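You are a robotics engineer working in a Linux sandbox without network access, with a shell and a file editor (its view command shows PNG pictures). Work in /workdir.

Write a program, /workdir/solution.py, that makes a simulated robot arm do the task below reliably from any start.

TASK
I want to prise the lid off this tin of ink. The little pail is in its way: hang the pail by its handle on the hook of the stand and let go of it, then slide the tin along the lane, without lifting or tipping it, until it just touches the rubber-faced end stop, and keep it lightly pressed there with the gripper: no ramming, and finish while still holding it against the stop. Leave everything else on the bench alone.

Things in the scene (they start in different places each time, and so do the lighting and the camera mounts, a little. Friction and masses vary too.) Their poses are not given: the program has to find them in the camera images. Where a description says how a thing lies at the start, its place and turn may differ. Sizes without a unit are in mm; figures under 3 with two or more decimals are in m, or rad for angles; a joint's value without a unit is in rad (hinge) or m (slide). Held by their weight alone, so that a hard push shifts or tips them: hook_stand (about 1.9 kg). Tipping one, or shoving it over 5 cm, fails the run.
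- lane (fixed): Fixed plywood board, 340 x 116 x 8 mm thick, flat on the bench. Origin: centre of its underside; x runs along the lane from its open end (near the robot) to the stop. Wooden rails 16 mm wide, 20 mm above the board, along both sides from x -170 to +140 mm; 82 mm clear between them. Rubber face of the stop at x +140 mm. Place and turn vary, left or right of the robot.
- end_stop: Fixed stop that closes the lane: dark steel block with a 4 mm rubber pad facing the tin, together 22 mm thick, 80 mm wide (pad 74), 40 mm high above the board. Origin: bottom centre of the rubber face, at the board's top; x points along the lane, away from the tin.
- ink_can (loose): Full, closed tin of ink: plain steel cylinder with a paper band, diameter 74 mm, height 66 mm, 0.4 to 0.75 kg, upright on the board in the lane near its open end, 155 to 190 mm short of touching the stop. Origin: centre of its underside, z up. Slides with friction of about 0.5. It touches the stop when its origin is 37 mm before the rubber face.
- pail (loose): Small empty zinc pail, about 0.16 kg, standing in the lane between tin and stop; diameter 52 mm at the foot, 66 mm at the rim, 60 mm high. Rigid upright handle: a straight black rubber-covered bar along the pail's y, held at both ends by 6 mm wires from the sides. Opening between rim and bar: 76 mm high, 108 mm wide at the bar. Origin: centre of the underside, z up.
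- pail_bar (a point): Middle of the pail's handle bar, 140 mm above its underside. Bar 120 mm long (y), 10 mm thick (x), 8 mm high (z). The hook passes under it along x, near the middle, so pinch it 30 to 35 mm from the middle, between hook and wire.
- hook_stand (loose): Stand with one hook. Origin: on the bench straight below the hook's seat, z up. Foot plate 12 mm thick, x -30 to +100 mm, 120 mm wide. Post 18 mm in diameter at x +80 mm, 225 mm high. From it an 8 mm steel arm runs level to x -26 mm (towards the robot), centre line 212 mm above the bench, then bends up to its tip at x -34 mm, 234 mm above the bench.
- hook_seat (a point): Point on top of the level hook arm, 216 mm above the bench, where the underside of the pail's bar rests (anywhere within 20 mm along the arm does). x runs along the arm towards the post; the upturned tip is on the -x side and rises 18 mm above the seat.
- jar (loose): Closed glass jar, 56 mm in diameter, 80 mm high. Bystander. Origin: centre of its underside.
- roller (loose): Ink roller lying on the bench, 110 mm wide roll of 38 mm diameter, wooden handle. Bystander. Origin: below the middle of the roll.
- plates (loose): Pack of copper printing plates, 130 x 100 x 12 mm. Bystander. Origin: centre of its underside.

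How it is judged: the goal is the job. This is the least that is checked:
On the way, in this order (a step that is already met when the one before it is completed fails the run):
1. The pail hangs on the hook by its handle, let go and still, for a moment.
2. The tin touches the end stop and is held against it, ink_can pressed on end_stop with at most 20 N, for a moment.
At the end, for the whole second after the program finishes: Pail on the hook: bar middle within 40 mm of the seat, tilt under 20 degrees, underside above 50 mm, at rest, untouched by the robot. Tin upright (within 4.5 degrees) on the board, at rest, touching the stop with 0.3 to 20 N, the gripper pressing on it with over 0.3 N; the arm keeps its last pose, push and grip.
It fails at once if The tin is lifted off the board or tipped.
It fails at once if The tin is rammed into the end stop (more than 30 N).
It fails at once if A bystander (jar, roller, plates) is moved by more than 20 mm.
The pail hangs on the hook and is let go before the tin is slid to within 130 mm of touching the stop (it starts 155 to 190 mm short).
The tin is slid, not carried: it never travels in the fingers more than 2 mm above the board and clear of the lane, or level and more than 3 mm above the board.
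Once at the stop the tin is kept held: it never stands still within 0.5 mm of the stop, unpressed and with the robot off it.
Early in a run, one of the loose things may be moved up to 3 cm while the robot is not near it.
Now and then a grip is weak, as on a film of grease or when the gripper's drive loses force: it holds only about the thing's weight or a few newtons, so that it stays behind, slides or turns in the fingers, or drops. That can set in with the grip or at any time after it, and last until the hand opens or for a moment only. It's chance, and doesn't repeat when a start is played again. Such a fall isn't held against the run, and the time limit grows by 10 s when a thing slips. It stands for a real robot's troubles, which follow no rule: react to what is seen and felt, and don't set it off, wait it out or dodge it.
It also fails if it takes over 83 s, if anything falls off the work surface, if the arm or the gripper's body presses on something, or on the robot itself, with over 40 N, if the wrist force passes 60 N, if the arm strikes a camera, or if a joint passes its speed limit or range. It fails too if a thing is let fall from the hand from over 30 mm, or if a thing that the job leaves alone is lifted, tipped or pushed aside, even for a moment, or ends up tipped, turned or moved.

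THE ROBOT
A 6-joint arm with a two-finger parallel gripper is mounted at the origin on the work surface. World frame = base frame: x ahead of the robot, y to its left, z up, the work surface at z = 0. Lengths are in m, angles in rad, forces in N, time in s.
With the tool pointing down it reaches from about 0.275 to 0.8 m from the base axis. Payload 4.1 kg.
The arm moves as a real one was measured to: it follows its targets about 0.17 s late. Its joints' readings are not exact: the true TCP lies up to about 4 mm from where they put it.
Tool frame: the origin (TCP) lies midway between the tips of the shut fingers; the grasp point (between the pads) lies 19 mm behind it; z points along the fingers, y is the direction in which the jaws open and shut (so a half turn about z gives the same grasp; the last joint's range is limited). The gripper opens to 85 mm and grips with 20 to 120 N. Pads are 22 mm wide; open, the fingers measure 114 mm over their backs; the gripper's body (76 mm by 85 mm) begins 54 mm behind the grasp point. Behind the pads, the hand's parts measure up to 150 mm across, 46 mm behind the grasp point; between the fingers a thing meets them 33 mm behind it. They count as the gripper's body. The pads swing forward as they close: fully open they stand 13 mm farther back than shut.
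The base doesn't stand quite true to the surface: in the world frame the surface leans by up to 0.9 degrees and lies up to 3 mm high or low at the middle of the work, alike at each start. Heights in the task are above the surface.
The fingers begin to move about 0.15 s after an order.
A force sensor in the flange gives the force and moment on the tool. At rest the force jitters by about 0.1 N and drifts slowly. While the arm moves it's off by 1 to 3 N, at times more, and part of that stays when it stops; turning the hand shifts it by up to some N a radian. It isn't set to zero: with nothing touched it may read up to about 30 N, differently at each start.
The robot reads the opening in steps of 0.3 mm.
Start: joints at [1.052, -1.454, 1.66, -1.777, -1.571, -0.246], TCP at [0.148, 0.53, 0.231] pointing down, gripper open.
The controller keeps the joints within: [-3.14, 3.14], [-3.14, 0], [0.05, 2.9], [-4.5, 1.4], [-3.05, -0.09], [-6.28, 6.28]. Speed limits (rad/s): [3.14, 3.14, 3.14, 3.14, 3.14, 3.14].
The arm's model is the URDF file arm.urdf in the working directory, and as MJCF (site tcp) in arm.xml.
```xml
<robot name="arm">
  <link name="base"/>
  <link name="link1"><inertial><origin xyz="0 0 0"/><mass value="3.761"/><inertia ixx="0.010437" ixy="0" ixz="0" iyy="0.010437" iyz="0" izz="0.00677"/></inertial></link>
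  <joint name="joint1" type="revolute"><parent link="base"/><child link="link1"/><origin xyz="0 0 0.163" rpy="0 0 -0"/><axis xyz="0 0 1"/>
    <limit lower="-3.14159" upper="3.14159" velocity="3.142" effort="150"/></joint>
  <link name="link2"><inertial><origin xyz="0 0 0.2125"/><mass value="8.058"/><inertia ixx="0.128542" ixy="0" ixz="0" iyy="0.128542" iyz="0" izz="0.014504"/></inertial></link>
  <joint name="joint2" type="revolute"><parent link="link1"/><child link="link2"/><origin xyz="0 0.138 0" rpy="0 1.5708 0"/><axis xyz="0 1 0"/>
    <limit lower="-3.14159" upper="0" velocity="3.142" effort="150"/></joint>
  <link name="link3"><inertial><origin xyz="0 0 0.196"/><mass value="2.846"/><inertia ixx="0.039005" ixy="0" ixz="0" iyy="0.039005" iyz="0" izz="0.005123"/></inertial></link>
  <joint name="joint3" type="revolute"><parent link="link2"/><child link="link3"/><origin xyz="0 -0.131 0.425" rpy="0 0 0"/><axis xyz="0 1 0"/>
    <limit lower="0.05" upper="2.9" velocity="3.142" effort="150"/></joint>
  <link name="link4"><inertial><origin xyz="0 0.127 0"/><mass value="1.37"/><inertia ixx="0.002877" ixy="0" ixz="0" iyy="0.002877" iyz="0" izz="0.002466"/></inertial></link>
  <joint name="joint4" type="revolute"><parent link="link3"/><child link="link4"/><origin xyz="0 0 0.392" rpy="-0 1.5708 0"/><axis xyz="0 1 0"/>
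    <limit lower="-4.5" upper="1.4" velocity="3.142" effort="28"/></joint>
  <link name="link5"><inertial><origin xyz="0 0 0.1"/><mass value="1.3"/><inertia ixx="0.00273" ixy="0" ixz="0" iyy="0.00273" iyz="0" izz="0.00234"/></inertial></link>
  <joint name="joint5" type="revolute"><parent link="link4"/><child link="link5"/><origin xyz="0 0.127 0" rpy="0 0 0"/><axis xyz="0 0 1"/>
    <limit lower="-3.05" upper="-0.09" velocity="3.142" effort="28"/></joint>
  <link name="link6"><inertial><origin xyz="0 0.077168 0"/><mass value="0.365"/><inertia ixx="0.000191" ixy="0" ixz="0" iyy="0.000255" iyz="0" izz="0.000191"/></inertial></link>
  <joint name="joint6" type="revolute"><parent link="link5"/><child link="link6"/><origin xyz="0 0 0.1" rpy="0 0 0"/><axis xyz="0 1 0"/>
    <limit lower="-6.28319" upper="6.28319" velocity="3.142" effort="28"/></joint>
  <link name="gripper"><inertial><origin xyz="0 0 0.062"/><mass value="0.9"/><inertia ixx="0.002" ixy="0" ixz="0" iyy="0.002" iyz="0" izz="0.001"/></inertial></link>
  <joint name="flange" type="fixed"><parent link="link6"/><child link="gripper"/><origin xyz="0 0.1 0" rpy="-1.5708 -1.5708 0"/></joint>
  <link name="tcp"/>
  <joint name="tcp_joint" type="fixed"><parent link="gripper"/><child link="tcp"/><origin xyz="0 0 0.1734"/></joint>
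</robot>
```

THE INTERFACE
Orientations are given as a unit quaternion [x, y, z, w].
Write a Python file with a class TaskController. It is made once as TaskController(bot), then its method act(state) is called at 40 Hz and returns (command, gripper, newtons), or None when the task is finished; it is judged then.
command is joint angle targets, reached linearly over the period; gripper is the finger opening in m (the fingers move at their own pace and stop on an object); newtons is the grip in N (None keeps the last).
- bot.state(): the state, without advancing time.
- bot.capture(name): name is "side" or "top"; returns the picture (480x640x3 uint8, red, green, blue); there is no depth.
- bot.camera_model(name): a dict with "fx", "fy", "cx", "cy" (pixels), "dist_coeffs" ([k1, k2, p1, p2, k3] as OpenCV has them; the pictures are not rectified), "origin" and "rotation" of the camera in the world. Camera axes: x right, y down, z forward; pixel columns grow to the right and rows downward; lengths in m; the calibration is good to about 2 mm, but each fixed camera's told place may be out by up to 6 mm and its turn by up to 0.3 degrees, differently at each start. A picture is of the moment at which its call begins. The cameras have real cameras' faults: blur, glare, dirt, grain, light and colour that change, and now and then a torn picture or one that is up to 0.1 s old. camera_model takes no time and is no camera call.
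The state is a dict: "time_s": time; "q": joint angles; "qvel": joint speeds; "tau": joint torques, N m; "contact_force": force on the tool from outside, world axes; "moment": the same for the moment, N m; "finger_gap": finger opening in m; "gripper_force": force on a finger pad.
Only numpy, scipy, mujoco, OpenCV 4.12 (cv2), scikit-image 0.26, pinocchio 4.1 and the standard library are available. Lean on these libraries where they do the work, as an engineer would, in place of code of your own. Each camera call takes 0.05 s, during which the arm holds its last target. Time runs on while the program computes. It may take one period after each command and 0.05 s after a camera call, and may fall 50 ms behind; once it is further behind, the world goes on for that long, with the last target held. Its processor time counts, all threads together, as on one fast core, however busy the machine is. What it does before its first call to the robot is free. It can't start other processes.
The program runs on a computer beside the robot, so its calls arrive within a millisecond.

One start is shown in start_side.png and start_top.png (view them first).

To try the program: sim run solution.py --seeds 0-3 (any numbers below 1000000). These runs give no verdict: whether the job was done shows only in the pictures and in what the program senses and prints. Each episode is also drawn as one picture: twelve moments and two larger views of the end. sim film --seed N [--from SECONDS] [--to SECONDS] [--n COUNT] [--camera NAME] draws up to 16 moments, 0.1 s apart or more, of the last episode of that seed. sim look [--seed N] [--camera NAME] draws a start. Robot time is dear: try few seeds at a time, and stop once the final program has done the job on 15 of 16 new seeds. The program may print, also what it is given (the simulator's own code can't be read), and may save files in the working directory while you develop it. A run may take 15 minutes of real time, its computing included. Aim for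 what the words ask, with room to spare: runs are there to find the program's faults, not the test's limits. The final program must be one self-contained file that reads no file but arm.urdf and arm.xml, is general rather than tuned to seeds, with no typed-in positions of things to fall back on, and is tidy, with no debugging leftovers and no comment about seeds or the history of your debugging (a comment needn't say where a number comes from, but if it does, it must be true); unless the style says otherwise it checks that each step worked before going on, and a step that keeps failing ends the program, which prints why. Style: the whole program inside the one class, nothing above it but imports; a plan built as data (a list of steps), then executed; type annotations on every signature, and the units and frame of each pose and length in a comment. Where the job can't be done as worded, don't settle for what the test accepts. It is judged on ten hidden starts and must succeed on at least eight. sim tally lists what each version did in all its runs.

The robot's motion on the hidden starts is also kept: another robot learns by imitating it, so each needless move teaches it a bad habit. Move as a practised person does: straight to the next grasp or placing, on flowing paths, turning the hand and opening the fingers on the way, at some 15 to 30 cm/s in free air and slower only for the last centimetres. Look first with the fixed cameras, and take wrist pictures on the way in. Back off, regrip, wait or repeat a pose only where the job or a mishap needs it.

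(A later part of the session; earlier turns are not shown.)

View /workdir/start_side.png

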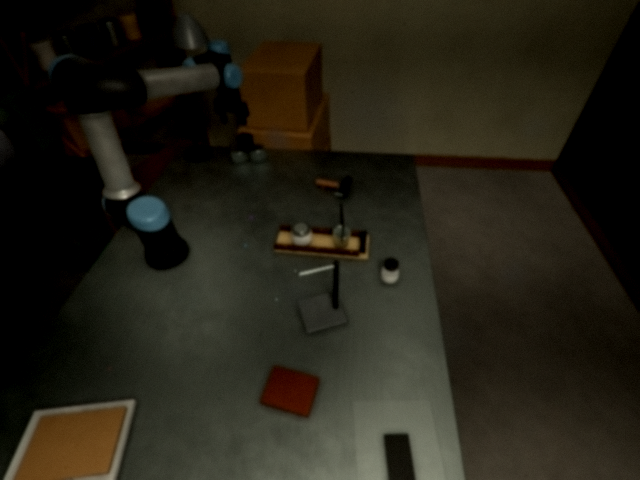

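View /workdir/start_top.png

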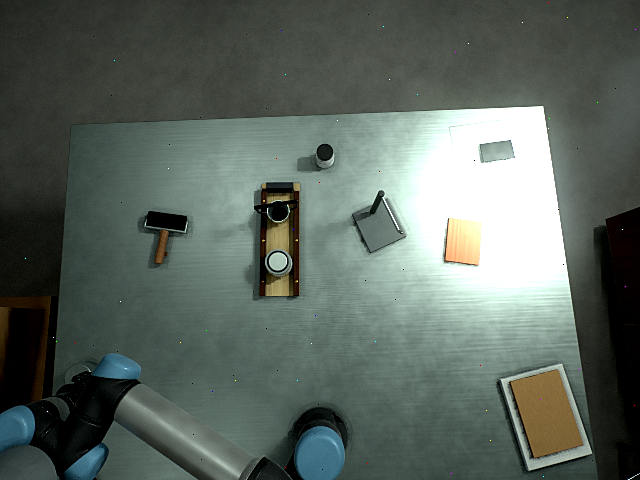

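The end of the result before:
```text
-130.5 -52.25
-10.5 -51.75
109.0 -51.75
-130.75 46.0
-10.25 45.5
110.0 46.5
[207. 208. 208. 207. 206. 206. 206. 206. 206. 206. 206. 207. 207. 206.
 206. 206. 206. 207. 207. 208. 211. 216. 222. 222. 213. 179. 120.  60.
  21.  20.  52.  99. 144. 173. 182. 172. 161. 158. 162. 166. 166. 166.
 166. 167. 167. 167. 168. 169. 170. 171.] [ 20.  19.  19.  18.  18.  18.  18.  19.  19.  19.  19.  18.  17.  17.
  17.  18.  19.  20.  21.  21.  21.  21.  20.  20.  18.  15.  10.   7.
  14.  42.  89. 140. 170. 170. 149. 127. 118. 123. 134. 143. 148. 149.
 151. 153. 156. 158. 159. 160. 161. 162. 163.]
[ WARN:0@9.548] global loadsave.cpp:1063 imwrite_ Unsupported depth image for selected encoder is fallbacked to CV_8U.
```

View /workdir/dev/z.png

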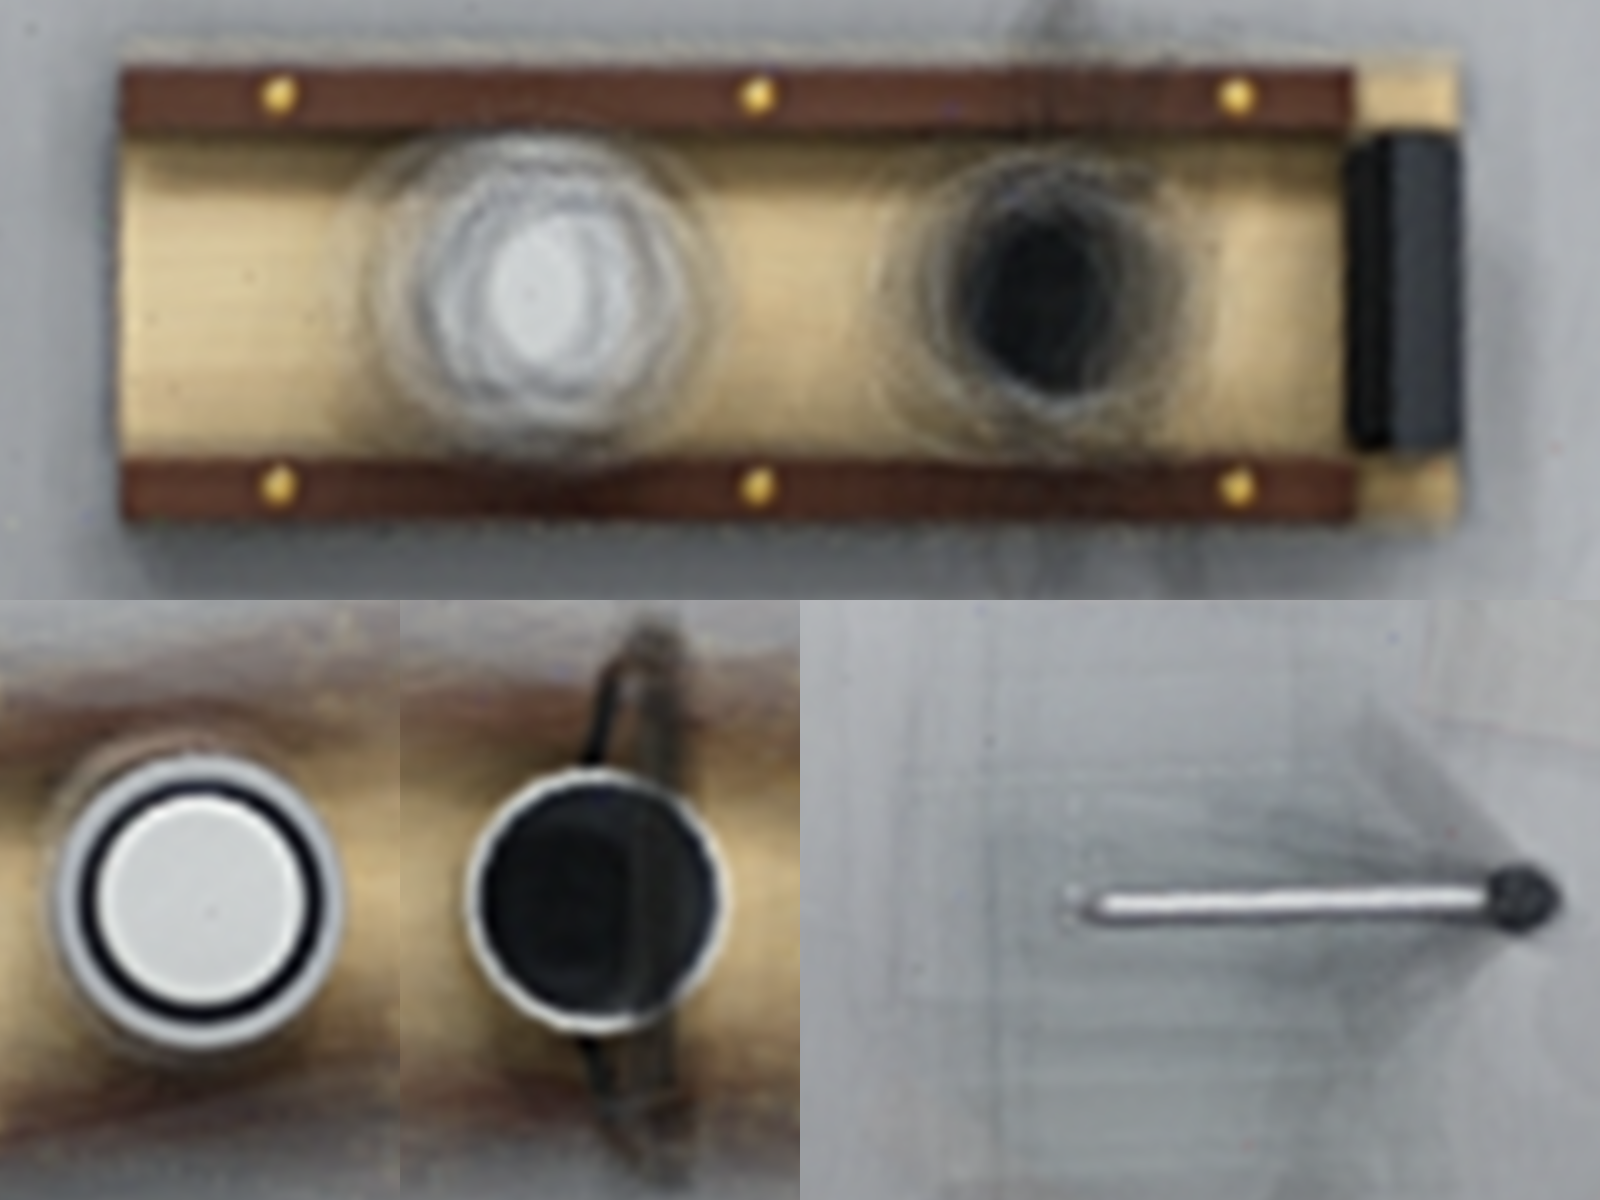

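```bash
cd /workdir; cat > solution.py <<'E'
from collections import deque
from collections.abc import Callable, Generator, Sequence
from typing import Any

import cv2
import mujoco
import numpy as np
from numpy.typing import ArrayLike
from scipy.spatial.transform import Rotation


class TaskController:
    """Hangs the pail on the hook, then pushes the tin to the end stop and holds it there.

    Units are m, rad, s and N unless a comment says otherwise. A pose is a 4x4 matrix, in the
    world (base) frame unless a comment names another. Things have the task's own frames.
    """

    PERIOD = 0.025  # s, one command
    LAG = 0.17  # s, by which the arm follows late
    SPEED = 0.28  # m/s, TCP in free air
    ACCEL = 0.7  # m/s^2, TCP
    TURN_RATE = 1.4  # rad/s, hand
    GRIP = 60.0  # N
    TRIES = 4  # failures of one step that end the program

    PAD_DEPTH = 0.019  # m, grasp point behind the TCP, tool z
    BAR_OPENING = 0.055  # m, finger opening around the bar
    BAR_Z = 0.140  # m, middle of the bar, pail z
    PINCH_Y = 0.034  # m, pinch from the middle of the bar, pail y
    SEATED_Z = 0.220  # m, middle of the bar when it rests on the hook, stand z
    THREAD_Z = 0.263  # m, the same with the hook's tip midway between bar and rim, stand z
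    FRONT_X = -0.075  # m, bar clear in front of the hook's tip, stand x
    BOARD_Z = 0.008  # m, top of the board, lane z
    TOUCH_X = 0.103  # m, tin's origin when it touches the stop, lane x
    PUSH_X = -0.048  # m, TCP when the fingers' sides meet the tin, from its origin along lane x
    PUSH_Z = 0.034  # m, TCP while pushing: above the rails, too low to tip the tin, lane z
    PUSH_LEAN = 0.14  # rad, about lane y, so that the fingertips lead
    PUSH_OPENING = 0.014  # m, finger opening while pushing
    PRESS = 6.0  # N, push beyond the tin's sliding friction

    # ------------------------------------------------------------------ plan

    def __init__(self, bot: Any) -> None:
        cv2.setNumThreads(1)
        self.bot = bot
        self.arm = mujoco.MjModel.from_xml_path("arm.xml")
        self.arm_data = mujoco.MjData(self.arm)
        self.models = self._edge_models()
        self.poses: dict[str, np.ndarray] = {}  # each thing's latest pose
        self.skew: dict[tuple[str, str], np.ndarray] = {}  # by (camera, thing): shift as a pose
        self.state = bot.state()
        self.joints = np.array(self.state["q"])  # rad, commanded
        self.tcp = self._forward(self.joints)  # commanded pose
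        self.opening = float(self.state["finger_gap"])  # m, commanded
        self.held = np.eye(4)  # pose of the TCP in the pail's frame
        self.wrenches: deque[np.ndarray] = deque(maxlen=80)  # N and N m, world axes
        self.run = self._execute(self._plan())

    def _plan(self) -> list[dict[str, Any]]:
        """The steps in order. A step returns None or a fault; "retry" is where to go on then."""
        return [
            {"name": "survey", "do": self._survey, "retry": "survey"},
            {"name": "grasp pail", "do": self._grasp_pail, "retry": "grasp pail"},
            {"name": "carry pail", "do": self._carry_pail, "retry": "grasp pail"},
            {"name": "seat pail", "do": self._seat_pail, "retry": "grasp pail"},
            {"name": "leave pail", "do": self._leave_pail, "retry": "grasp pail"},
            {"name": "slide tin", "do": self._slide_tin, "retry": "slide tin"},
            {"name": "press tin", "do": self._press_tin, "retry": "press tin"},
        ]

    def _execute(self, plan: list[dict[str, Any]]) -> Generator:
        """Runs the plan, yielding once for each command."""
        names = [step["name"] for step in plan]
        failures = dict.fromkeys(names, 0)
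        index = 0
        while index < len(plan):
            step = plan[index]
            fault = yield from step["do"]()
            print(f"{self.state['time_s']:5.1f} s  {step['name']}: {fault or 'done'}")
            if fault is None:
                index += 1
                continue
            return

    def act(self, state: dict[str, Any]) -> tuple[np.ndarray, float, float] | None:
        """Joint targets (rad), finger opening (m) and grip (N), or None at the end."""
        self.state = state
        self.wrenches.append(np.r_[state["contact_force"], state["moment"]])
        try:
            next(self.run)
        except StopIteration:
            return None
        self.joints = self._inverse(self.tcp, self.joints)
        return self.joints, self.opening, self.GRIP

    # ------------------------------------------------------------------ steps

    def _survey(self) -> Generator:
        """Finds lane, tin, pail and stand anywhere in the arm's reach."""
        top, side = self._view("top", 3), self._view("side", 3)
        span, pose = self._span, self._pose
        lanes = []
        for tin in self._peaks([top], "tin", self._bench(0.004) @ pose(z=self.BOARD_Z), 3):
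            tin_score, tin = self._fit([top], "tin", tin, turn=0)
            around = self._product(tin @ pose(z=-self.BOARD_Z, yaw=span(1.2, 0.04)),
                                   pose(0.07 + span(0.055, 0.005)))
            score, lane = self._fit([top], "lane", around, turn=5)
            lanes.append((min(score, tin_score), lane, tin))
        lane_score, lane, self.poses["tin"] = self._best(lanes)
        self.poses["lane"] = self._fit([top], "screws", lane @ pose(y=span(0.004, 0.001)), turn=4)[1]
        lane_shift = self._disagreement(side, "lane", np.zeros(3), 0.036)
        for name in self.models:
            self.skew["side", name] = pose(*lane_shift)

        in_lane = pose(0.04 + span(0.08, 0.004), span(0.016, 0.004), self.BOARD_Z, span(1.5, 0.08))
        pail_score, self.poses["pail"] = self._fit([top, side], "pail", self.poses["lane"] @ in_lane)
        about_post = pose(span(0.004, 0.004), span(0.008, 0.004), yaw=span(1.2, 0.05)) @ pose(-0.08)
        stand_score, stand = self._best([self._fit([top, side], "stand", post @ about_post) for post
                                         in self._peaks([top, side], "post", self._bench(0.007), 5)])
        self.poses["stand"] = self._fit([top], "stand", stand)[1]
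        stand_shift = self._disagreement(side, "stand", lane_shift, 0.012)
        self.skew["side", "stand"] = pose(*stand_shift)

        # The truth lies between the cameras; the side one looks along y and counts less there.
        middle = (lane_shift + stand_shift) / 2 * (0.5, 0.25, 0)  # m, world
        for name in self.models:
            self.skew["top", name] = pose(*-middle)
            self.skew["side", name] = pose(*-middle) @ self.skew["side", name]
        self.poses = {name: pose(*middle) @ found for name, found in self.poses.items()}
        yield
        scores = {"lane with the tin": lane_score, "pail": pail_score, "stand": stand_score}
        unseen = [name for name, score in scores.items() if score < 0.2]
        return f"cannot see the {', '.join(unseen)}" if unseen else None

    def _grasp_pail(self) -> Generator:
        """Pinches the bar beside its middle, looking again on the way in."""
        self.held = self._pose(0, self.PINCH_Y, self.BAR_Z - self.PAD_DEPTH, np.pi / 2, 0, np.pi)
        self.held = np.linalg.inv(self.poses["pail"]) @ self._nearer(self.poses["pail"] @ self.held)
        self.opening = self.BAR_OPENING
        goal = self.poses["pail"] @ self.held
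        above = goal[:3, 3] + (0, 0, 0.09)
        route = [*self._over_stand(self.tcp[:3, 3], above), above]
        looks = [(0.30, "top"), (0.10, "side")]  # m of path left
        for left in self._move(route, goal, follow="pail", aligned=0.07, gentle=0.03):
            if looks and left < looks[0][0]:
                self._track([self._view(looks.pop(0)[1])], ["pail", "stand"])
        yield from self._wait(0.05)
        self.opening = 0.0
        yield
        self._track([self._view("top"), self._view("side")], ["stand"])
        yield from self._fingers_done()
        return None if self._holding() else "the fingers shut without the bar"

    def _carry_pail(self) -> Generator:
        """Lifts the pail out of the lane and threads its handle over the hook's tip."""
        start = self.tcp[:3, 3]
        goal = self._at_hook(0, 0, self.SEATED_Z + 0.010)
        front = self._at_hook(self.FRONT_X, 0, self.THREAD_Z)[:3, 3]
        route = [np.r_[start[:2], front[2]], front, self._at_hook(0, 0, self.THREAD_Z)[:3, 3]]
        x, y, _ = (np.linalg.inv(self.poses["stand"]) @ self.poses["pail"])[:3, 3]  # stand frame
        if x > self.FRONT_X:
            route.insert(1, self._at_hook(self.FRONT_X, np.sign(y) * 0.09, self.THREAD_Z)[:3, 3])
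        looks = [(0.20, "top"), (0.14, "side")]  # m of path left
        for left in self._move(route, goal, follow="stand", aligned=0.14, straight=0.04, gentle=0.03, end_speed=0.015):
            if looks and left < looks[0][0]:
                self._track([self._view(looks.pop(0)[1])], ["stand"])
            if not self._holding():
                return "the pail slipped out of the fingers"
        return None

    def _seat_pail(self) -> Generator:
        """Lowers the bar until the hook is felt to take the pail's weight."""
        free = self._wrench(4)[2]
        for _ in range(round(0.024 / 0.015 / self.PERIOD)):
            self.tcp = self._pose(z=-0.015 * self.PERIOD) @ self.tcp
            yield
            if self._wrench(1)[2] - free > 2.5:
                self.tcp[2, 3] = self._forward(self.state["q"])[2, 3]
                return None
        return "the hook was not felt under the bar"

    def _leave_pail(self) -> Generator:
        """Lets go, and goes down behind the tin, checking on the way that the pail hangs."""
        self.opening = self.BAR_OPENING
        yield
        self._track([self._view("top"), self._view("side")], ["tin"])
        while self.state["finger_gap"] < 0.025:
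            yield
        goal = self._nearer(self._pusher(self._tin_x() - 0.022))
        up = self.tcp[:3, 3] + (0, 0, 0.075)
        above = goal[:3, 3] + (0, 0, 0.11)
        for left in self._move([up, *self._over_stand(up, above), above], goal, straight=0.06, aligned=0.08, gentle=0.02):
            if left < 0.25:
                self.opening = self.PUSH_OPENING
        return None

    def _slide_tin(self) -> Generator:
        goal = self._nearer(self._pusher(self.TOUCH_X - 0.012))
        yield from self._wait(0.3)
        self.free = self._wrench(4)[:3]
        for _ in self._move([], goal, speed=0.07, end_speed=0.006):
            pass
        return None

    def _press_tin(self) -> Generator:
        along = self.poses["lane"][:3, 0]
        for _ in range(200):
            self.tcp = self._pose(*along * 0.006 * self.PERIOD) @ self.tcp
            yield
            if (self.free - self._wrench(1)[:3]) @ along > 8:
                break
        yield from self._wait(1.5)
        self._view("top"), self._view("side")
        return None

    # ------------------------------------------------------------------ task geometry

    def _at_hook(self, x: float, y: float, z: float) -> np.ndarray:
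        """TCP pose that holds the pail upright with its bar's middle at x, y, z (stand frame)."""
        return self.poses["stand"] @ self._pose(x, y, z - self.BAR_Z) @ self.held

    def _tin_x(self) -> float:
        """The tin's origin along the lane (m, lane frame)."""
        return (np.linalg.inv(self.poses["lane"]) @ self.poses["tin"])[0, 3]

    def _pusher(self, tin_x: float) -> np.ndarray:
        """TCP pose with the fingers against a tin whose origin is at tin_x (m, lane frame)."""
        return self.poses["lane"] @ self._pose(tin_x + self.PUSH_X, 0, self.PUSH_Z,
                                               0, -self.PUSH_LEAN, np.pi)

    def _nearer(self, tcp: np.ndarray) -> np.ndarray:
        """A TCP pose or its twin half a turn about tool z, whichever needs less turning."""
        return tcp if tcp[:3, 1] @ self.tcp[:3, 1] >= 0 else tcp @ self._pose(yaw=np.pi)

    def _over_stand(self, start: np.ndarray, end: np.ndarray) -> list[np.ndarray]:
        """Waypoints that keep the TCP above the stand between two points (m, world)."""
        line = np.linspace(start, end, 30)[3:-3]
        centre = (self.poses["stand"] @ self._pose(0.025))[:2, 3]
        near = line[np.linalg.norm(line[:, :2] - centre, axis=1) < 0.13]
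        clear_z = 0.275  # m, world
        if len(near) == 0:
            return []
        return [np.r_[point[:2], clear_z] for point in near[::max(len(near) - 1, 1)] if point[2] < clear_z]

    # ------------------------------------------------------------------ motion and touch

    def _move(self, route: Sequence[np.ndarray], goal: np.ndarray, speed: float = SPEED,
              end_speed: float = 0.0, straight: float = 0.0, aligned: float = 0.0,
              gentle: float = 0.0, follow: str | None = None) -> Generator:
        """Steps self.tcp past the route's points (m, world) to the goal pose; yields the m left.

        The hand turns after the first `straight` m and before the last `aligned` m, and slows for
        the last `gentle` m. If the thing to `follow` is seen elsewhere, the path bends after it.
        """
        start = self.tcp
        points = self._rounded([start[:3, 3], *route, goal[:3, 3]])
        steps = np.linalg.norm(np.diff(points, axis=0), axis=1)
        arc = np.r_[0, np.cumsum(steps)]
        turn = Rotation.from_matrix(goal[:3, :3] @ start[:3, :3].T).as_rotvec()
        begin, end = min(straight, 0.3 * arc[-1]), max(arc[-1] - aligned, 0.6 * arc[-1])
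        turned = self._ease((arc - begin) / (end - begin))
        bend = np.linalg.norm(np.gradient(np.gradient(points, arc, axis=0), arc, axis=0), axis=1)
        speeds = np.minimum(speed, np.sqrt(1.5 * self.ACCEL / (bend + 1e-6)))
        speeds = np.minimum(speeds, self.TURN_RATE
                            / (np.abs(np.gradient(turned, arc)) * np.linalg.norm(turn) + 1e-6))
        speeds[arc > arc[-1] - gentle] = np.minimum(speeds[arc > arc[-1] - gentle], 0.09)
        speeds[0], speeds[-1] = 0.0, end_speed
        speeds = np.sqrt((speeds ** 2 + 2 * self.ACCEL * np.abs(arc - arc[:, None])).min(axis=1))
        times = np.r_[0, np.cumsum(2 * steps / (speeds[1:] + speeds[:-1]))]
        anchor = planned = self.poses.get(follow, np.eye(4))
        for time in np.linspace(0, times[-1], int(times[-1] / self.PERIOD) + 2)[1:]:
            done = np.interp(time, times, arc)
            tcp = self._blend(start, goal, np.interp(done, arc, turned))
            tcp[:3, 3] = [np.interp(done, arc, column) for column in points.T]
            anchor = self._blend(anchor, self.poses.get(follow, anchor), 0.18)
            self.tcp = anchor @ np.linalg.inv(planned) @ tcp
            yield arc[-1] - done

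    @staticmethod
    def _rounded(corners: Sequence[np.ndarray]) -> np.ndarray:
        """Evenly spaced points along a polyline whose corners are rounded off (m, world)."""
        corners = np.array(corners)
        legs = np.diff(corners, axis=0)
        lengths = np.linalg.norm(legs, axis=1, keepdims=True) + 1e-9
        cuts = legs * np.minimum(0.5, 0.07 / lengths)
        u = np.linspace(0, 1, 60)[:, None]
        curves = [corner - before * (1 - u) ** 2 + after * u ** 2
                  for corner, before, after in zip(corners[1:-1], cuts, cuts[1:])]
        points = np.vstack([corners[0], *curves, corners[-1]])
        arc = np.r_[0, np.cumsum(np.linalg.norm(np.diff(points, axis=0), axis=1))]
        even = np.linspace(0, arc[-1], 300)
        return np.column_stack([np.interp(even, arc, column) for column in points.T])

    def _wait(self, seconds: float) -> Generator:
        for _ in range(round(seconds / self.PERIOD)):
            yield

    def _fingers_done(self) -> Generator:
        """Waits until the closing fingers have stopped, on the bar or on each other."""
        gaps: deque[float] = deque(maxlen=4)  # m
        for _ in self._wait(2.0):
            yield
            gaps.append(self.state["finger_gap"])
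            if len(gaps) == gaps.maxlen and max(gaps) < 0.02 and np.ptp(gaps) < 0.0005:
                return

    def _holding(self) -> bool:
        """Whether the finger gap (m) is that of the bar."""
        return 0.004 < self.state["finger_gap"] < 0.016

    def _wrench(self, count: int) -> np.ndarray:
        """Mean of the last readings of force (N) and moment (N m), world axes, not zeroed."""
        return np.mean(list(self.wrenches)[-count:], axis=0)

    def _forward(self, joints: np.ndarray) -> np.ndarray:
        """TCP pose at the given joint angles (rad)."""
        self.arm_data.qpos[:] = joints
        mujoco.mj_kinematics(self.arm, self.arm_data)
        site = self.arm_data.site("tcp")
        return np.vstack([np.c_[site.xmat.reshape(3, 3), site.xpos], (0, 0, 0, 1)])

    def _inverse(self, tcp: np.ndarray, joints: np.ndarray) -> np.ndarray:
        """Joint angles (rad) for a TCP pose, by damped Newton steps from nearby angles."""
        jacobian = np.zeros((6, 6))
        for _ in range(3):
            now = self._forward(joints)
            error = np.r_[(tcp - now)[:3, 3],
                          Rotation.from_matrix(tcp[:3, :3] @ now[:3, :3].T).as_rotvec()]
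            mujoco.mj_comPos(self.arm, self.arm_data)
            mujoco.mj_jacSite(self.arm, self.arm_data, jacobian[:3], jacobian[3:],
                              self.arm.site("tcp").id)
            step = jacobian.T @ np.linalg.solve(jacobian @ jacobian.T + 1e-5 * np.eye(6), error)
            joints = np.clip(joints + step, *self.arm.jnt_range.T)
        return joints

    # ------------------------------------------------------------------ poses

    @staticmethod
    def _pose(x: ArrayLike = 0, y: ArrayLike = 0, z: ArrayLike = 0, yaw: ArrayLike = 0,
              pitch: ArrayLike = 0, roll: ArrayLike = 0) -> np.ndarray:
        """A pose from m and rad; given ranges, the stack of poses of all their combinations."""
        grid = np.stack(np.meshgrid(x, y, z, yaw, pitch, roll, indexing="ij"), -1).reshape(-1, 6)
        turns = np.size(yaw) * np.size(pitch) * np.size(roll)
        poses = np.tile(np.eye(4), (len(grid) // turns, turns, 1, 1))
        poses[..., :3, :3] = Rotation.from_euler("ZYX", grid[:turns, 3:]).as_matrix()
        poses[..., :3, 3] = grid[:, :3].reshape(-1, turns, 3)
        return poses.reshape(-1, 4, 4).squeeze()

    @staticmethod
    def _span(half: float, step: float) -> np.ndarray:
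        """Values from -half to +half."""
        return np.arange(-round(half / step), round(half / step) + 1) * step

    @staticmethod
    def _product(first: np.ndarray, second: np.ndarray) -> np.ndarray:
        """Each pose of one stack followed by each of another."""
        return (first.reshape(-1, 1, 4, 4) @ second).reshape(-1, 4, 4)

    @staticmethod
    def _blend(start: np.ndarray, end: np.ndarray, share: float) -> np.ndarray:
        """The pose a share of the way from one pose to another."""
        pose = start + share * (end - start)
        turn = Rotation.from_matrix(end[:3, :3] @ start[:3, :3].T)
        pose[:3, :3] = (turn ** share).as_matrix() @ start[:3, :3]
        return pose

    @staticmethod
    def _ease(share: np.ndarray) -> np.ndarray:
        """A smooth step from 0 to 1."""
        share = np.clip(share, 0, 1)
        return share * share * (3 - 2 * share)

    def _bench(self, step: float) -> np.ndarray:
        """Poses every `step` m over the bench ahead of the robot, as far as it reaches."""
        poses = self._pose(np.arange(0.2, 0.9, step), self._span(0.6, step))
        radius = np.linalg.norm(poses[:, :2, 3], axis=1)
        return poses[(radius > 0.275) & (radius < 0.92)]

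    # ------------------------------------------------------------------ vision

    @staticmethod
    def _edge_models() -> dict[str, np.ndarray]:
        """The edges to look for on each thing, written in mm in the thing's frame.

        A row holds a point (m), a direction, the edge's distance from the point (m), the shade
        of the inside, and whether the edge lies across the direction instead of along it.
        """
        dark, bright, either = 1, -1, 0

        def rows(points: np.ndarray, directions: ArrayLike, radius: float, shade: int,
                 across: bool = False) -> np.ndarray:
            unit = directions / np.linalg.norm(directions, axis=-1, keepdims=True)
            return np.c_[points / 1000, np.broadcast_to(unit, points.shape),
                         np.tile((radius / 1000, shade, across), (len(points), 1))]

        def line(a: ArrayLike, b: ArrayLike, count: int, shade: int, radius: float = 0) -> np.ndarray:
            return rows(np.linspace(a, b, 2 * count + 1)[1::2], np.subtract(b, a), radius, shade)

        def ring(centre: ArrayLike, size: float, count: int, shade: int, radius: float = 0) -> np.ndarray:
            angles = np.linspace(0, 2 * np.pi, count, endpoint=False)
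            out = np.c_[np.cos(angles), np.sin(angles), np.zeros(count)]
            return rows(centre + size * out, np.cross((0, 0, 1), out), radius, shade)

        def two_sided(edges: np.ndarray) -> np.ndarray:
            return np.vstack([edges, edges * (1, 1, 1, -1, -1, -1, 1, 1, 1)])

        def end(point: ArrayLike, outward: ArrayLike, count: int = 1) -> np.ndarray:
            return rows(np.tile(point, (count, 1)), outward, 0, dark, True)

        sides = (1, -1)
        foot = [(-30, -60, 12), (100, -60, 12), (100, 60, 12), (-30, 60, 12)]
        parts = {
            "tin": [two_sided(ring((0, 0, 66), 28.5, 14, dark, 2))],
            "lane": [*(two_sided(line((-170, 49 * s, 18), (140, 49 * s, 18), 12, dark, 10)) for s in sides),
                     *(end((x, 49 * s, 20), (x, 0, 0)) for x in (-170, 140) for s in sides),
                     two_sided(line((151, -38, 28), (151, 38, 28), 6, dark, 14)),
                     *(end((151, 41 * s, 35), (0, s, 0)) for s in sides),
                     line((-170, 56, 8), (-170, -56, 8), 5, either)],
            "screws": [ring((x, 49 * s, 29), 0, 6, bright, 3) for x in (-130, -10, 110) for s in sides],
            "pail": [two_sided(line((0, -60, 140), (0, 60, 140), 16, dark, 5)),
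                     *(end((0, 60 * s, 140), (0, s, 0), 2) for s in sides),
                     *(two_sided(line((0, 57 * s, 90), (0, 57 * s, 135), 2, dark, 3)) for s in sides),
                     *(two_sided(line((0, 36 * s, 57), (0, 57 * s, 80), 2, dark, 3)) for s in sides),
                     two_sided(ring((0, 0, 60), 32, 16, bright, 1))],
            "post": [two_sided(line((0, 0, 20), (0, 0, 220), 7, dark, 9)),
                     end((0, 0, 232), (0, 0, 1)), end((0, 0, 2), (0, 0, -1))],
            "stand": [two_sided(line((80, 0, 15), (80, 0, 220), 10, dark, 9)),
                      ring((80, 0, 225), 9, 8, dark),
                      two_sided(line((-26, 0, 212), (68, 0, 212), 10, bright, 3)),
                      *(line(foot[i - 1], foot[i], 6, either) for i in range(4))],
        }
        return {name: np.vstack(edges).astype(np.float32) for name, edges in parts.items()}

    def _view(self, camera: str, frames: int = 1) -> dict[str, Any]:
        """A camera's log-brightness picture, blank where the arm is, and its projection."""
        model = self.bot.camera_model(camera)
        lens = np.array([[model["fx"], 0, model["cx"]], [0, model["fy"], model["cy"]], [0, 0, 1]])
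        axes = Rotation.from_quat(model["rotation"]).as_matrix().T
        projection = lens @ np.c_[axes, -axes @ model["origin"]]  # m in the world to pixels
        greys = [cv2.cvtColor(self.bot.capture(camera), cv2.COLOR_RGB2GRAY) for _ in range(frames)]
        grey = (np.median(greys, axis=0) if frames > 1 else greys[0]).astype(np.float32)
        if np.any(model["dist_coeffs"]):
            grey = cv2.undistort(grey, lens, np.asarray(model["dist_coeffs"]))
        image = np.log(cv2.GaussianBlur(grey, (0, 0), 0.7) + 0.15 * grey.mean() + 2)

        tcp = self._forward(self.state["q"])
        chain = [self.arm_data.body(link).xpos for link in ("link3", "link4", "link5", "link6", "gripper")]
        chain += [tcp[:3, 3] - 0.09 * tcp[:3, 2], tcp[:3, 3] - 0.015 * tcp[:3, 2]]
        seen = np.c_[chain, np.ones(len(chain))] @ projection.T
        pixels = np.rint(seen[:, :2] / seen[:, 2:]).astype(int).tolist()
        for i, width in enumerate((0.11, 0.11, 0.11, 0.10, 0.11, 0.05)):  # m
            cv2.line(image, pixels[i], pixels[i + 1], np.nan, round(width * model["fx"] / seen[i, 2]))
        blur, weight = {"top": (1.2, 0.6), "side": (1.8, 0.4)}[camera]  # blur in pixels
        return {"camera": camera, "image": image, "projection": projection, "focal": model["fx"],
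                "blur": blur, "weight": weight}

    def _probes(self, view: dict[str, Any], name: str, poses: np.ndarray) -> list[np.ndarray]:
        """Pixels (column + j row) just outside and inside each edge of a thing, at each pose."""
        edges = self.models[name]
        skew = self.skew.get((view["camera"], name), np.eye(4))
        matrices = (view["projection"] @ skew @ poses).reshape(-1, 4).astype(np.float32)
        pixels = []
        for points in (edges[:, :3] + 0.005 * edges[:, 3:6], edges[:, :3]):
            seen = (matrices[:, :3] @ points.T + matrices[:, 3:]).reshape(-1, 3, len(edges))
            scale = 1 / seen[:, 2]
            pixels.append((seen[:, 0] + 1j * seen[:, 1]) * scale)
        ahead, centre = pixels
        outward = (ahead - centre) * np.where(edges[:, 8], 1, 1j).astype(np.complex64)
        outward *= 1 / (np.abs(outward) + 1e-6)
        radius, blur = edges[:, 6] * scale * np.float32(view["focal"]), np.float32(view["blur"])
        inside = np.where(edges[:, 6] > 0, np.maximum(radius - blur, 0), -blur)
        return [centre + outward * (radius + blur), centre + outward * inside]

    def _matches(self, view: dict[str, Any], name: str, poses: np.ndarray) -> np.ndarray:
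        """How well each edge shows at each pose, from -1 to 1; NaN where the arm hides it."""
        outside, inside = (cv2.remap(view["image"], pixels.real.copy(), pixels.imag.copy(),
                                     cv2.INTER_LINEAR, borderValue=np.nan)
                           for pixels in self._probes(view, name, poses))
        contrast = (outside - inside) / (np.abs(outside - inside) + 0.25)
        shade = self.models[name][:, 7]
        return np.where(shade == 0, np.abs(contrast), contrast * shade)

    def _scores(self, views: Sequence[dict[str, Any]], name: str, poses: np.ndarray) -> np.ndarray:
        """Mean match of a thing's edges over the views, for each pose of a stack."""
        chunks = np.array_split(poses.reshape(-1, 4, 4), len(poses) // 2000 + 1)
        scores = [np.concatenate([np.nansum(self._matches(view, name, chunk), axis=1)
                                  for chunk in chunks]) for view in views]
        return np.average(scores, 0, [view["weight"] for view in views]) / len(self.models[name])

    def _peaks(self, views: Sequence[dict[str, Any]], name: str, poses: np.ndarray,
               count: int) -> list[np.ndarray]:
        """The best few poses of a stack, at least 0.03 m apart."""
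        scores = self._scores(views, name, poses)
        peaks = []
        for _ in range(count):
            peaks.append(poses[scores.argmax()])
            scores[np.linalg.norm(poses[:, :2, 3] - peaks[-1][:2, 3], axis=1) < 0.03] = -1
        return peaks

    def _fit(self, views: Sequence[dict[str, Any]], name: str, poses: np.ndarray,
             turn: float = 12) -> tuple[float, np.ndarray]:
        """Score and pose of the best of the poses, refined in world x, y and yaw (`turn` rad/m)."""
        best = poses.reshape(-1, 4, 4)[self._scores(views, name, poses).argmax()]
        for step in (0.003, 0.002, 0.002, 0.001, 0.001, 0.0005):  # m
            offsets = np.array([0, -step, step])
            trials = (self._pose(*best[:3, 3]) @ self._pose(offsets, offsets, 0, offsets * turn)
                      @ self._pose(*-best[:3, 3]) @ best)
            scores = self._scores(views, name, trials)
            best = trials[scores.argmax()]
        return float(scores.max()), best

    @staticmethod
    def _best(candidates: Sequence[tuple]) -> tuple:
        """The candidate whose first item is highest."""
        return candidates[int(np.argmax([candidate[0] for candidate in candidates]))]

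    def _disagreement(self, side: dict[str, Any], name: str, known: np.ndarray,
                      reach: float) -> np.ndarray:
        """Where the side camera puts a thing less where the top one does (m, world)."""
        offsets = self._span(reach, 0.004)
        seen = self._fit([side], name, self._pose(offsets, offsets) @ self.poses[name], turn=0)[1]
        return known + (seen - self.poses[name])[:3, 3]

    def _track(self, views: Sequence[dict[str, Any]], names: Sequence[str]) -> None:
        """Updates the poses of those things that clearly show better a little way off."""
        offsets = self._span(0.036, 0.004)
        for name in names:
            old = self.poses[name]
            turns = 0 if name == "tin" else self._span(0.2, 0.1)
            score, new = self._fit(views, name, old @ self._pose(offsets, offsets, 0, turns))
            stay = self._scores(views, name, old @ self._pose(*[self._span(0.002, 0.002)] * 2)).max()
            self._note(name, views, score, stay, old, new)
            if score > max(0.22, stay + 0.1):
                self.poses[name] = new

    def _note(self, *a): pass
E
python - <<'E'
import re
s=open('/workdir/solution.py').read()
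s=s.replace('''["pail", "stand"])
        yield from''','''["pail", "stand"])
            yield
        yield from''').replace('''slipped out of the fingers"
''','''slipped out of the fingers"
            yield
''').replace('''self.PUSH_OPENING
        return''','''self.PUSH_OPENING
            yield
        return''').replace("            pass\n","            yield\n")
open('/workdir/solution.py','w').write(s)
E
mkdir -p dev/logs; cat > dev/wrap.py <<'E'

import pickle, time as _t
_Base=TaskController
def xyy(T): return np.array([T[0,3]*1000,T[1,3]*1000,T[2,3]*1000,np.degrees(np.arctan2(T[1,0],T[0,0]))]).round(1).tolist()
class _Bot:
    def __init__(s,b): s.b=b; s.pics=[]; s.c=None
    def state(s): return s.b.state()
    def camera_model(s,n): return s.b.camera_model(n)
    def capture(s,n):
        im=s.b.capture(n); s.pics.append((n,s.c.state,im,dict(s.c.poses))); return im
class TaskController(_Base):
    def __init__(s,bot):
        b=_Bot(bot); b.c=s; s.log=[]; super().__init__(b)
    def _note(s,name,views,score,stay,old,new):
        print('   %.2f'%s.state['time_s'],name,[(v['camera'],round(float(np.isfinite(s._matches(v,name,old)).mean()),2)) for v in views],'%.2f stay %.2f'%(score,stay),(np.array(xyy(new))-xyy(old)).round(1).tolist())
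    def hook(s,r): return r
    def act(s,st):
        try: r=super().act(st)
        except Exception:
            import traceback; print(traceback.format_exc()); r=None
        s.log.append((st,s.tcp.copy(),s._forward(st['q']),s.opening))
        if len(s.log)==1: print({k:xyy(v) for k,v in s.poses.items()})
        if r is None:
            f='/workdir/dev/logs/%d.pkl'%_t.time_ns()
            pickle.dump(dict(log=s.log,pics=s.bot.pics,poses=s.poses,skew=s.skew,cams={n:s.bot.camera_model(n) for n in('top','side')}),open(f,'wb'));print('FILE',f)
            return None
        return s.hook(r)
E
cat > dev/go.sh <<'E'
cd /workdir; cat solution.py dev/wrap.py $2 > dev/logged.py
sim run dev/logged.py --seeds $1 | awk '/^seed/{s=$2; sub(":","",s)} /FILE/{system("mv "$2" /workdir/dev/logs/s"s".pkl");next} {print}'
E
time bash dev/go.sh 0-1
```

```text
seed 0: ran (17.65 s, 0.17 s of it while the program computed)
  peaks (forces smoothed over 0.04 s; joint_speed as a share of its limit): {'wrist_N': 20.23, 'joint_speed': 0.28}
  printed:
    {'tin': [507.4, 162.7, 8.0, 0.0], 'lane': [562.2, 144.2, 0.0, -16.8], 'pail': [597.6, 135.8, 8.0, 1.9], 'stand': [657.4, -86.5, 0.0, 16.8]}
      0.5 s  survey: done
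       1.93 pail [('top', 1.0)] 0.36 stay 0.36 [-0.5, 0.0, 0.0, -0.4]
       1.93 stand [('top', 1.0)] 0.57 stay 0.57 [0.0, 0.0, 0.0, 0.0]
       2.70 pail [('side', 1.0)] 0.39 stay 0.37 [1.8, -8.0, 0.0, 1.4]
       2.70 stand [('side', 1.0)] 0.53 stay 0.53 [-1.0, 1.0, 0.0, -2.0]
       3.60 stand [('top', 1.0), ('side', 1.0)] 0.55 stay 0.12 [2.4, -17.4, 0.0, 0.0]
      4.1 s  grasp pail: done
       5.22 stand [('top', 0.93)] 0.54 stay 0.54 [-1.5, -1.0, 0.0, 0.7]
       5.50 stand [('side', 1.0)] 0.51 stay 0.51 [0.0, 0.5, 0.0, -1.0]
      6.5 s  carry pail: done
      7.0 s  seat pail: done
       7.08 tin [('top', 1.0), ('side', 1.0)] 0.48 stay 0.48 [0.0, 0.0, 0.0, -2.8]
      9.9 s  leave pail: done
     12.8 s  slide tin: done
     16.2 s  press tin: done
seed 1: ran (19.54 s, 0.17 s of it while the program computed)
  peaks (forces smoothed over 0.04 s; joint_speed as a share of its limit): {'wrist_N': 20.13, 'joint_speed': 0.25}
  printed:
    {'tin': [487.6, -120.3, 8.0, 0.0], 'lane': [567.6, -97.9, 0.0, 15.4], 'pail': [628.3, -83.7, 8.0, -1.5], 'stand': [558.2, 222.8, 0.0, -17.5]}
      0.5 s  survey: done
       2.54 pail [('top', 1.0)] 0.54 stay 0.52 [1.0, 0.0, 0.0, -0.7]
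       2.54 stand [('top', 0.67)] 0.35 stay 0.34 [1.9, 3.2, 0.0, -2.0]
       3.32 pail [('side', 1.0)] 0.48 stay 0.47 [-1.9, 3.1, 0.0, 1.7]
       3.32 stand [('side', 0.57)] 0.45 stay 0.08 [20.5, -11.3, 0.0, 6.0]
       4.22 stand [('top', 1.0), ('side', 0.0)] 0.28 stay 0.20 [3.2, 2.1, 0.0, -5.7]
      4.7 s  grasp pail: done
       6.12 stand [('top', 0.06)] 0.06 stay 0.04 [-27.2, 9.0, 0.0, -1.3]
       6.39 stand [('side', 1.0)] 0.61 stay 0.60 [-0.5, 0.0, 0.0, -1.7]
      7.4 s  carry pail: done
      8.0 s  seat pail: done
       8.04 tin [('top', 1.0), ('side', 1.0)] 0.48 stay 0.48 [0.0, 0.0, 0.0, -2.1]
     11.1 s  leave pail: done
     14.3 s  slide tin: done
     18.1 s  press tin: done
seed 0 drawn, picture: /workdir/pics/film_26_0.png
seed 1 drawn, picture: /workdir/pics/film_26_1.png
2 run

real	0m21.022s
user	0m0.053s
sys	0m0.008s
```

View /workdir/pics/film_26_0.png

```bash
cd /workdir; cat > dev/plot.py <<'E'
import pickle,sys,cv2,numpy as np
cols=[]
for a in sys.argv[1:]:
    sd,*r=a.split(':');d=pickle.load(open(f'dev/logs/s{sd}.pkl','rb'));L=d['log']
    F0=L[0][0]['contact_force'];M0=L[0][0]['moment']
    if r: L=[l for l in L if float(r[0])<=l[0]['time_s']<=float(r[1])]
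    t=np.array([l[0]['time_s'] for l in L]);R=d['poses']['lane'][:3,:3]
    g=lambda k:np.array([l[0][k] for l in L])
    c=np.array([l[1][:3,3] for l in L]);p=np.array([l[2][:3,3] for l in L]);o=d['poses']['lane'][:3,3]
    rows=[('F lane',(g('contact_force')-F0)@R),('M',(g('moment')-M0)@R),('gap mm/grip N',np.c_[g('finger_gap')*1e3,g('gripper_force')]),('z',np.c_[c[:,2],p[:,2]]*1e3),('x lane',np.c_[(c-o)@R[:,0],(p-o)@R[:,0]]*1e3),('speed',np.linalg.norm(np.gradient(p,t,axis=0),axis=1)[:,None])]
    W=1900//len(sys.argv[1:]);H=250;ims=[]
    for n,v in rows:
        im=np.full((H,W,3),255,np.uint8);lo,hi=v.min(),v.max()+1e-6
        X=lambda x:(60+(x-t[0])/(t[-1]-t[0])*(W-70));Y=lambda y:H-20-(y-lo)/(hi-lo)*(H-35)
        for y in np.linspace(lo,hi,6): cv2.line(im,(60,int(Y(y))),(W,int(Y(y))),(225,)*3);cv2.putText(im,'%.2f'%y,(0,int(Y(y))),0,.42,(0,0,0))
        for x in range(int(t[0])+1,int(t[-1])+1): cv2.line(im,(int(X(x)),0),(int(X(x)),H),(225,)*3);cv2.putText(im,str(x),(int(X(x)),H-4),0,.42,(0,0,0))
        for k,col in zip(v.T,((0,0,255),(0,150,0),(255,0,0))): cv2.polylines(im,[np.c_[X(t),Y(k)].astype(np.int32)],False,col,1,cv2.LINE_AA)
        cv2.putText(im,sd+' '+n,(70,14),0,.5,(0,0,0));ims.append(im)
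    cols.append(np.vstack(ims))
cv2.imwrite('dev/z.png',np.hstack(cols))
E
python dev/plot.py 0:0:10 1:0:11 1:11:20
```

View /workdir/dev/z.png

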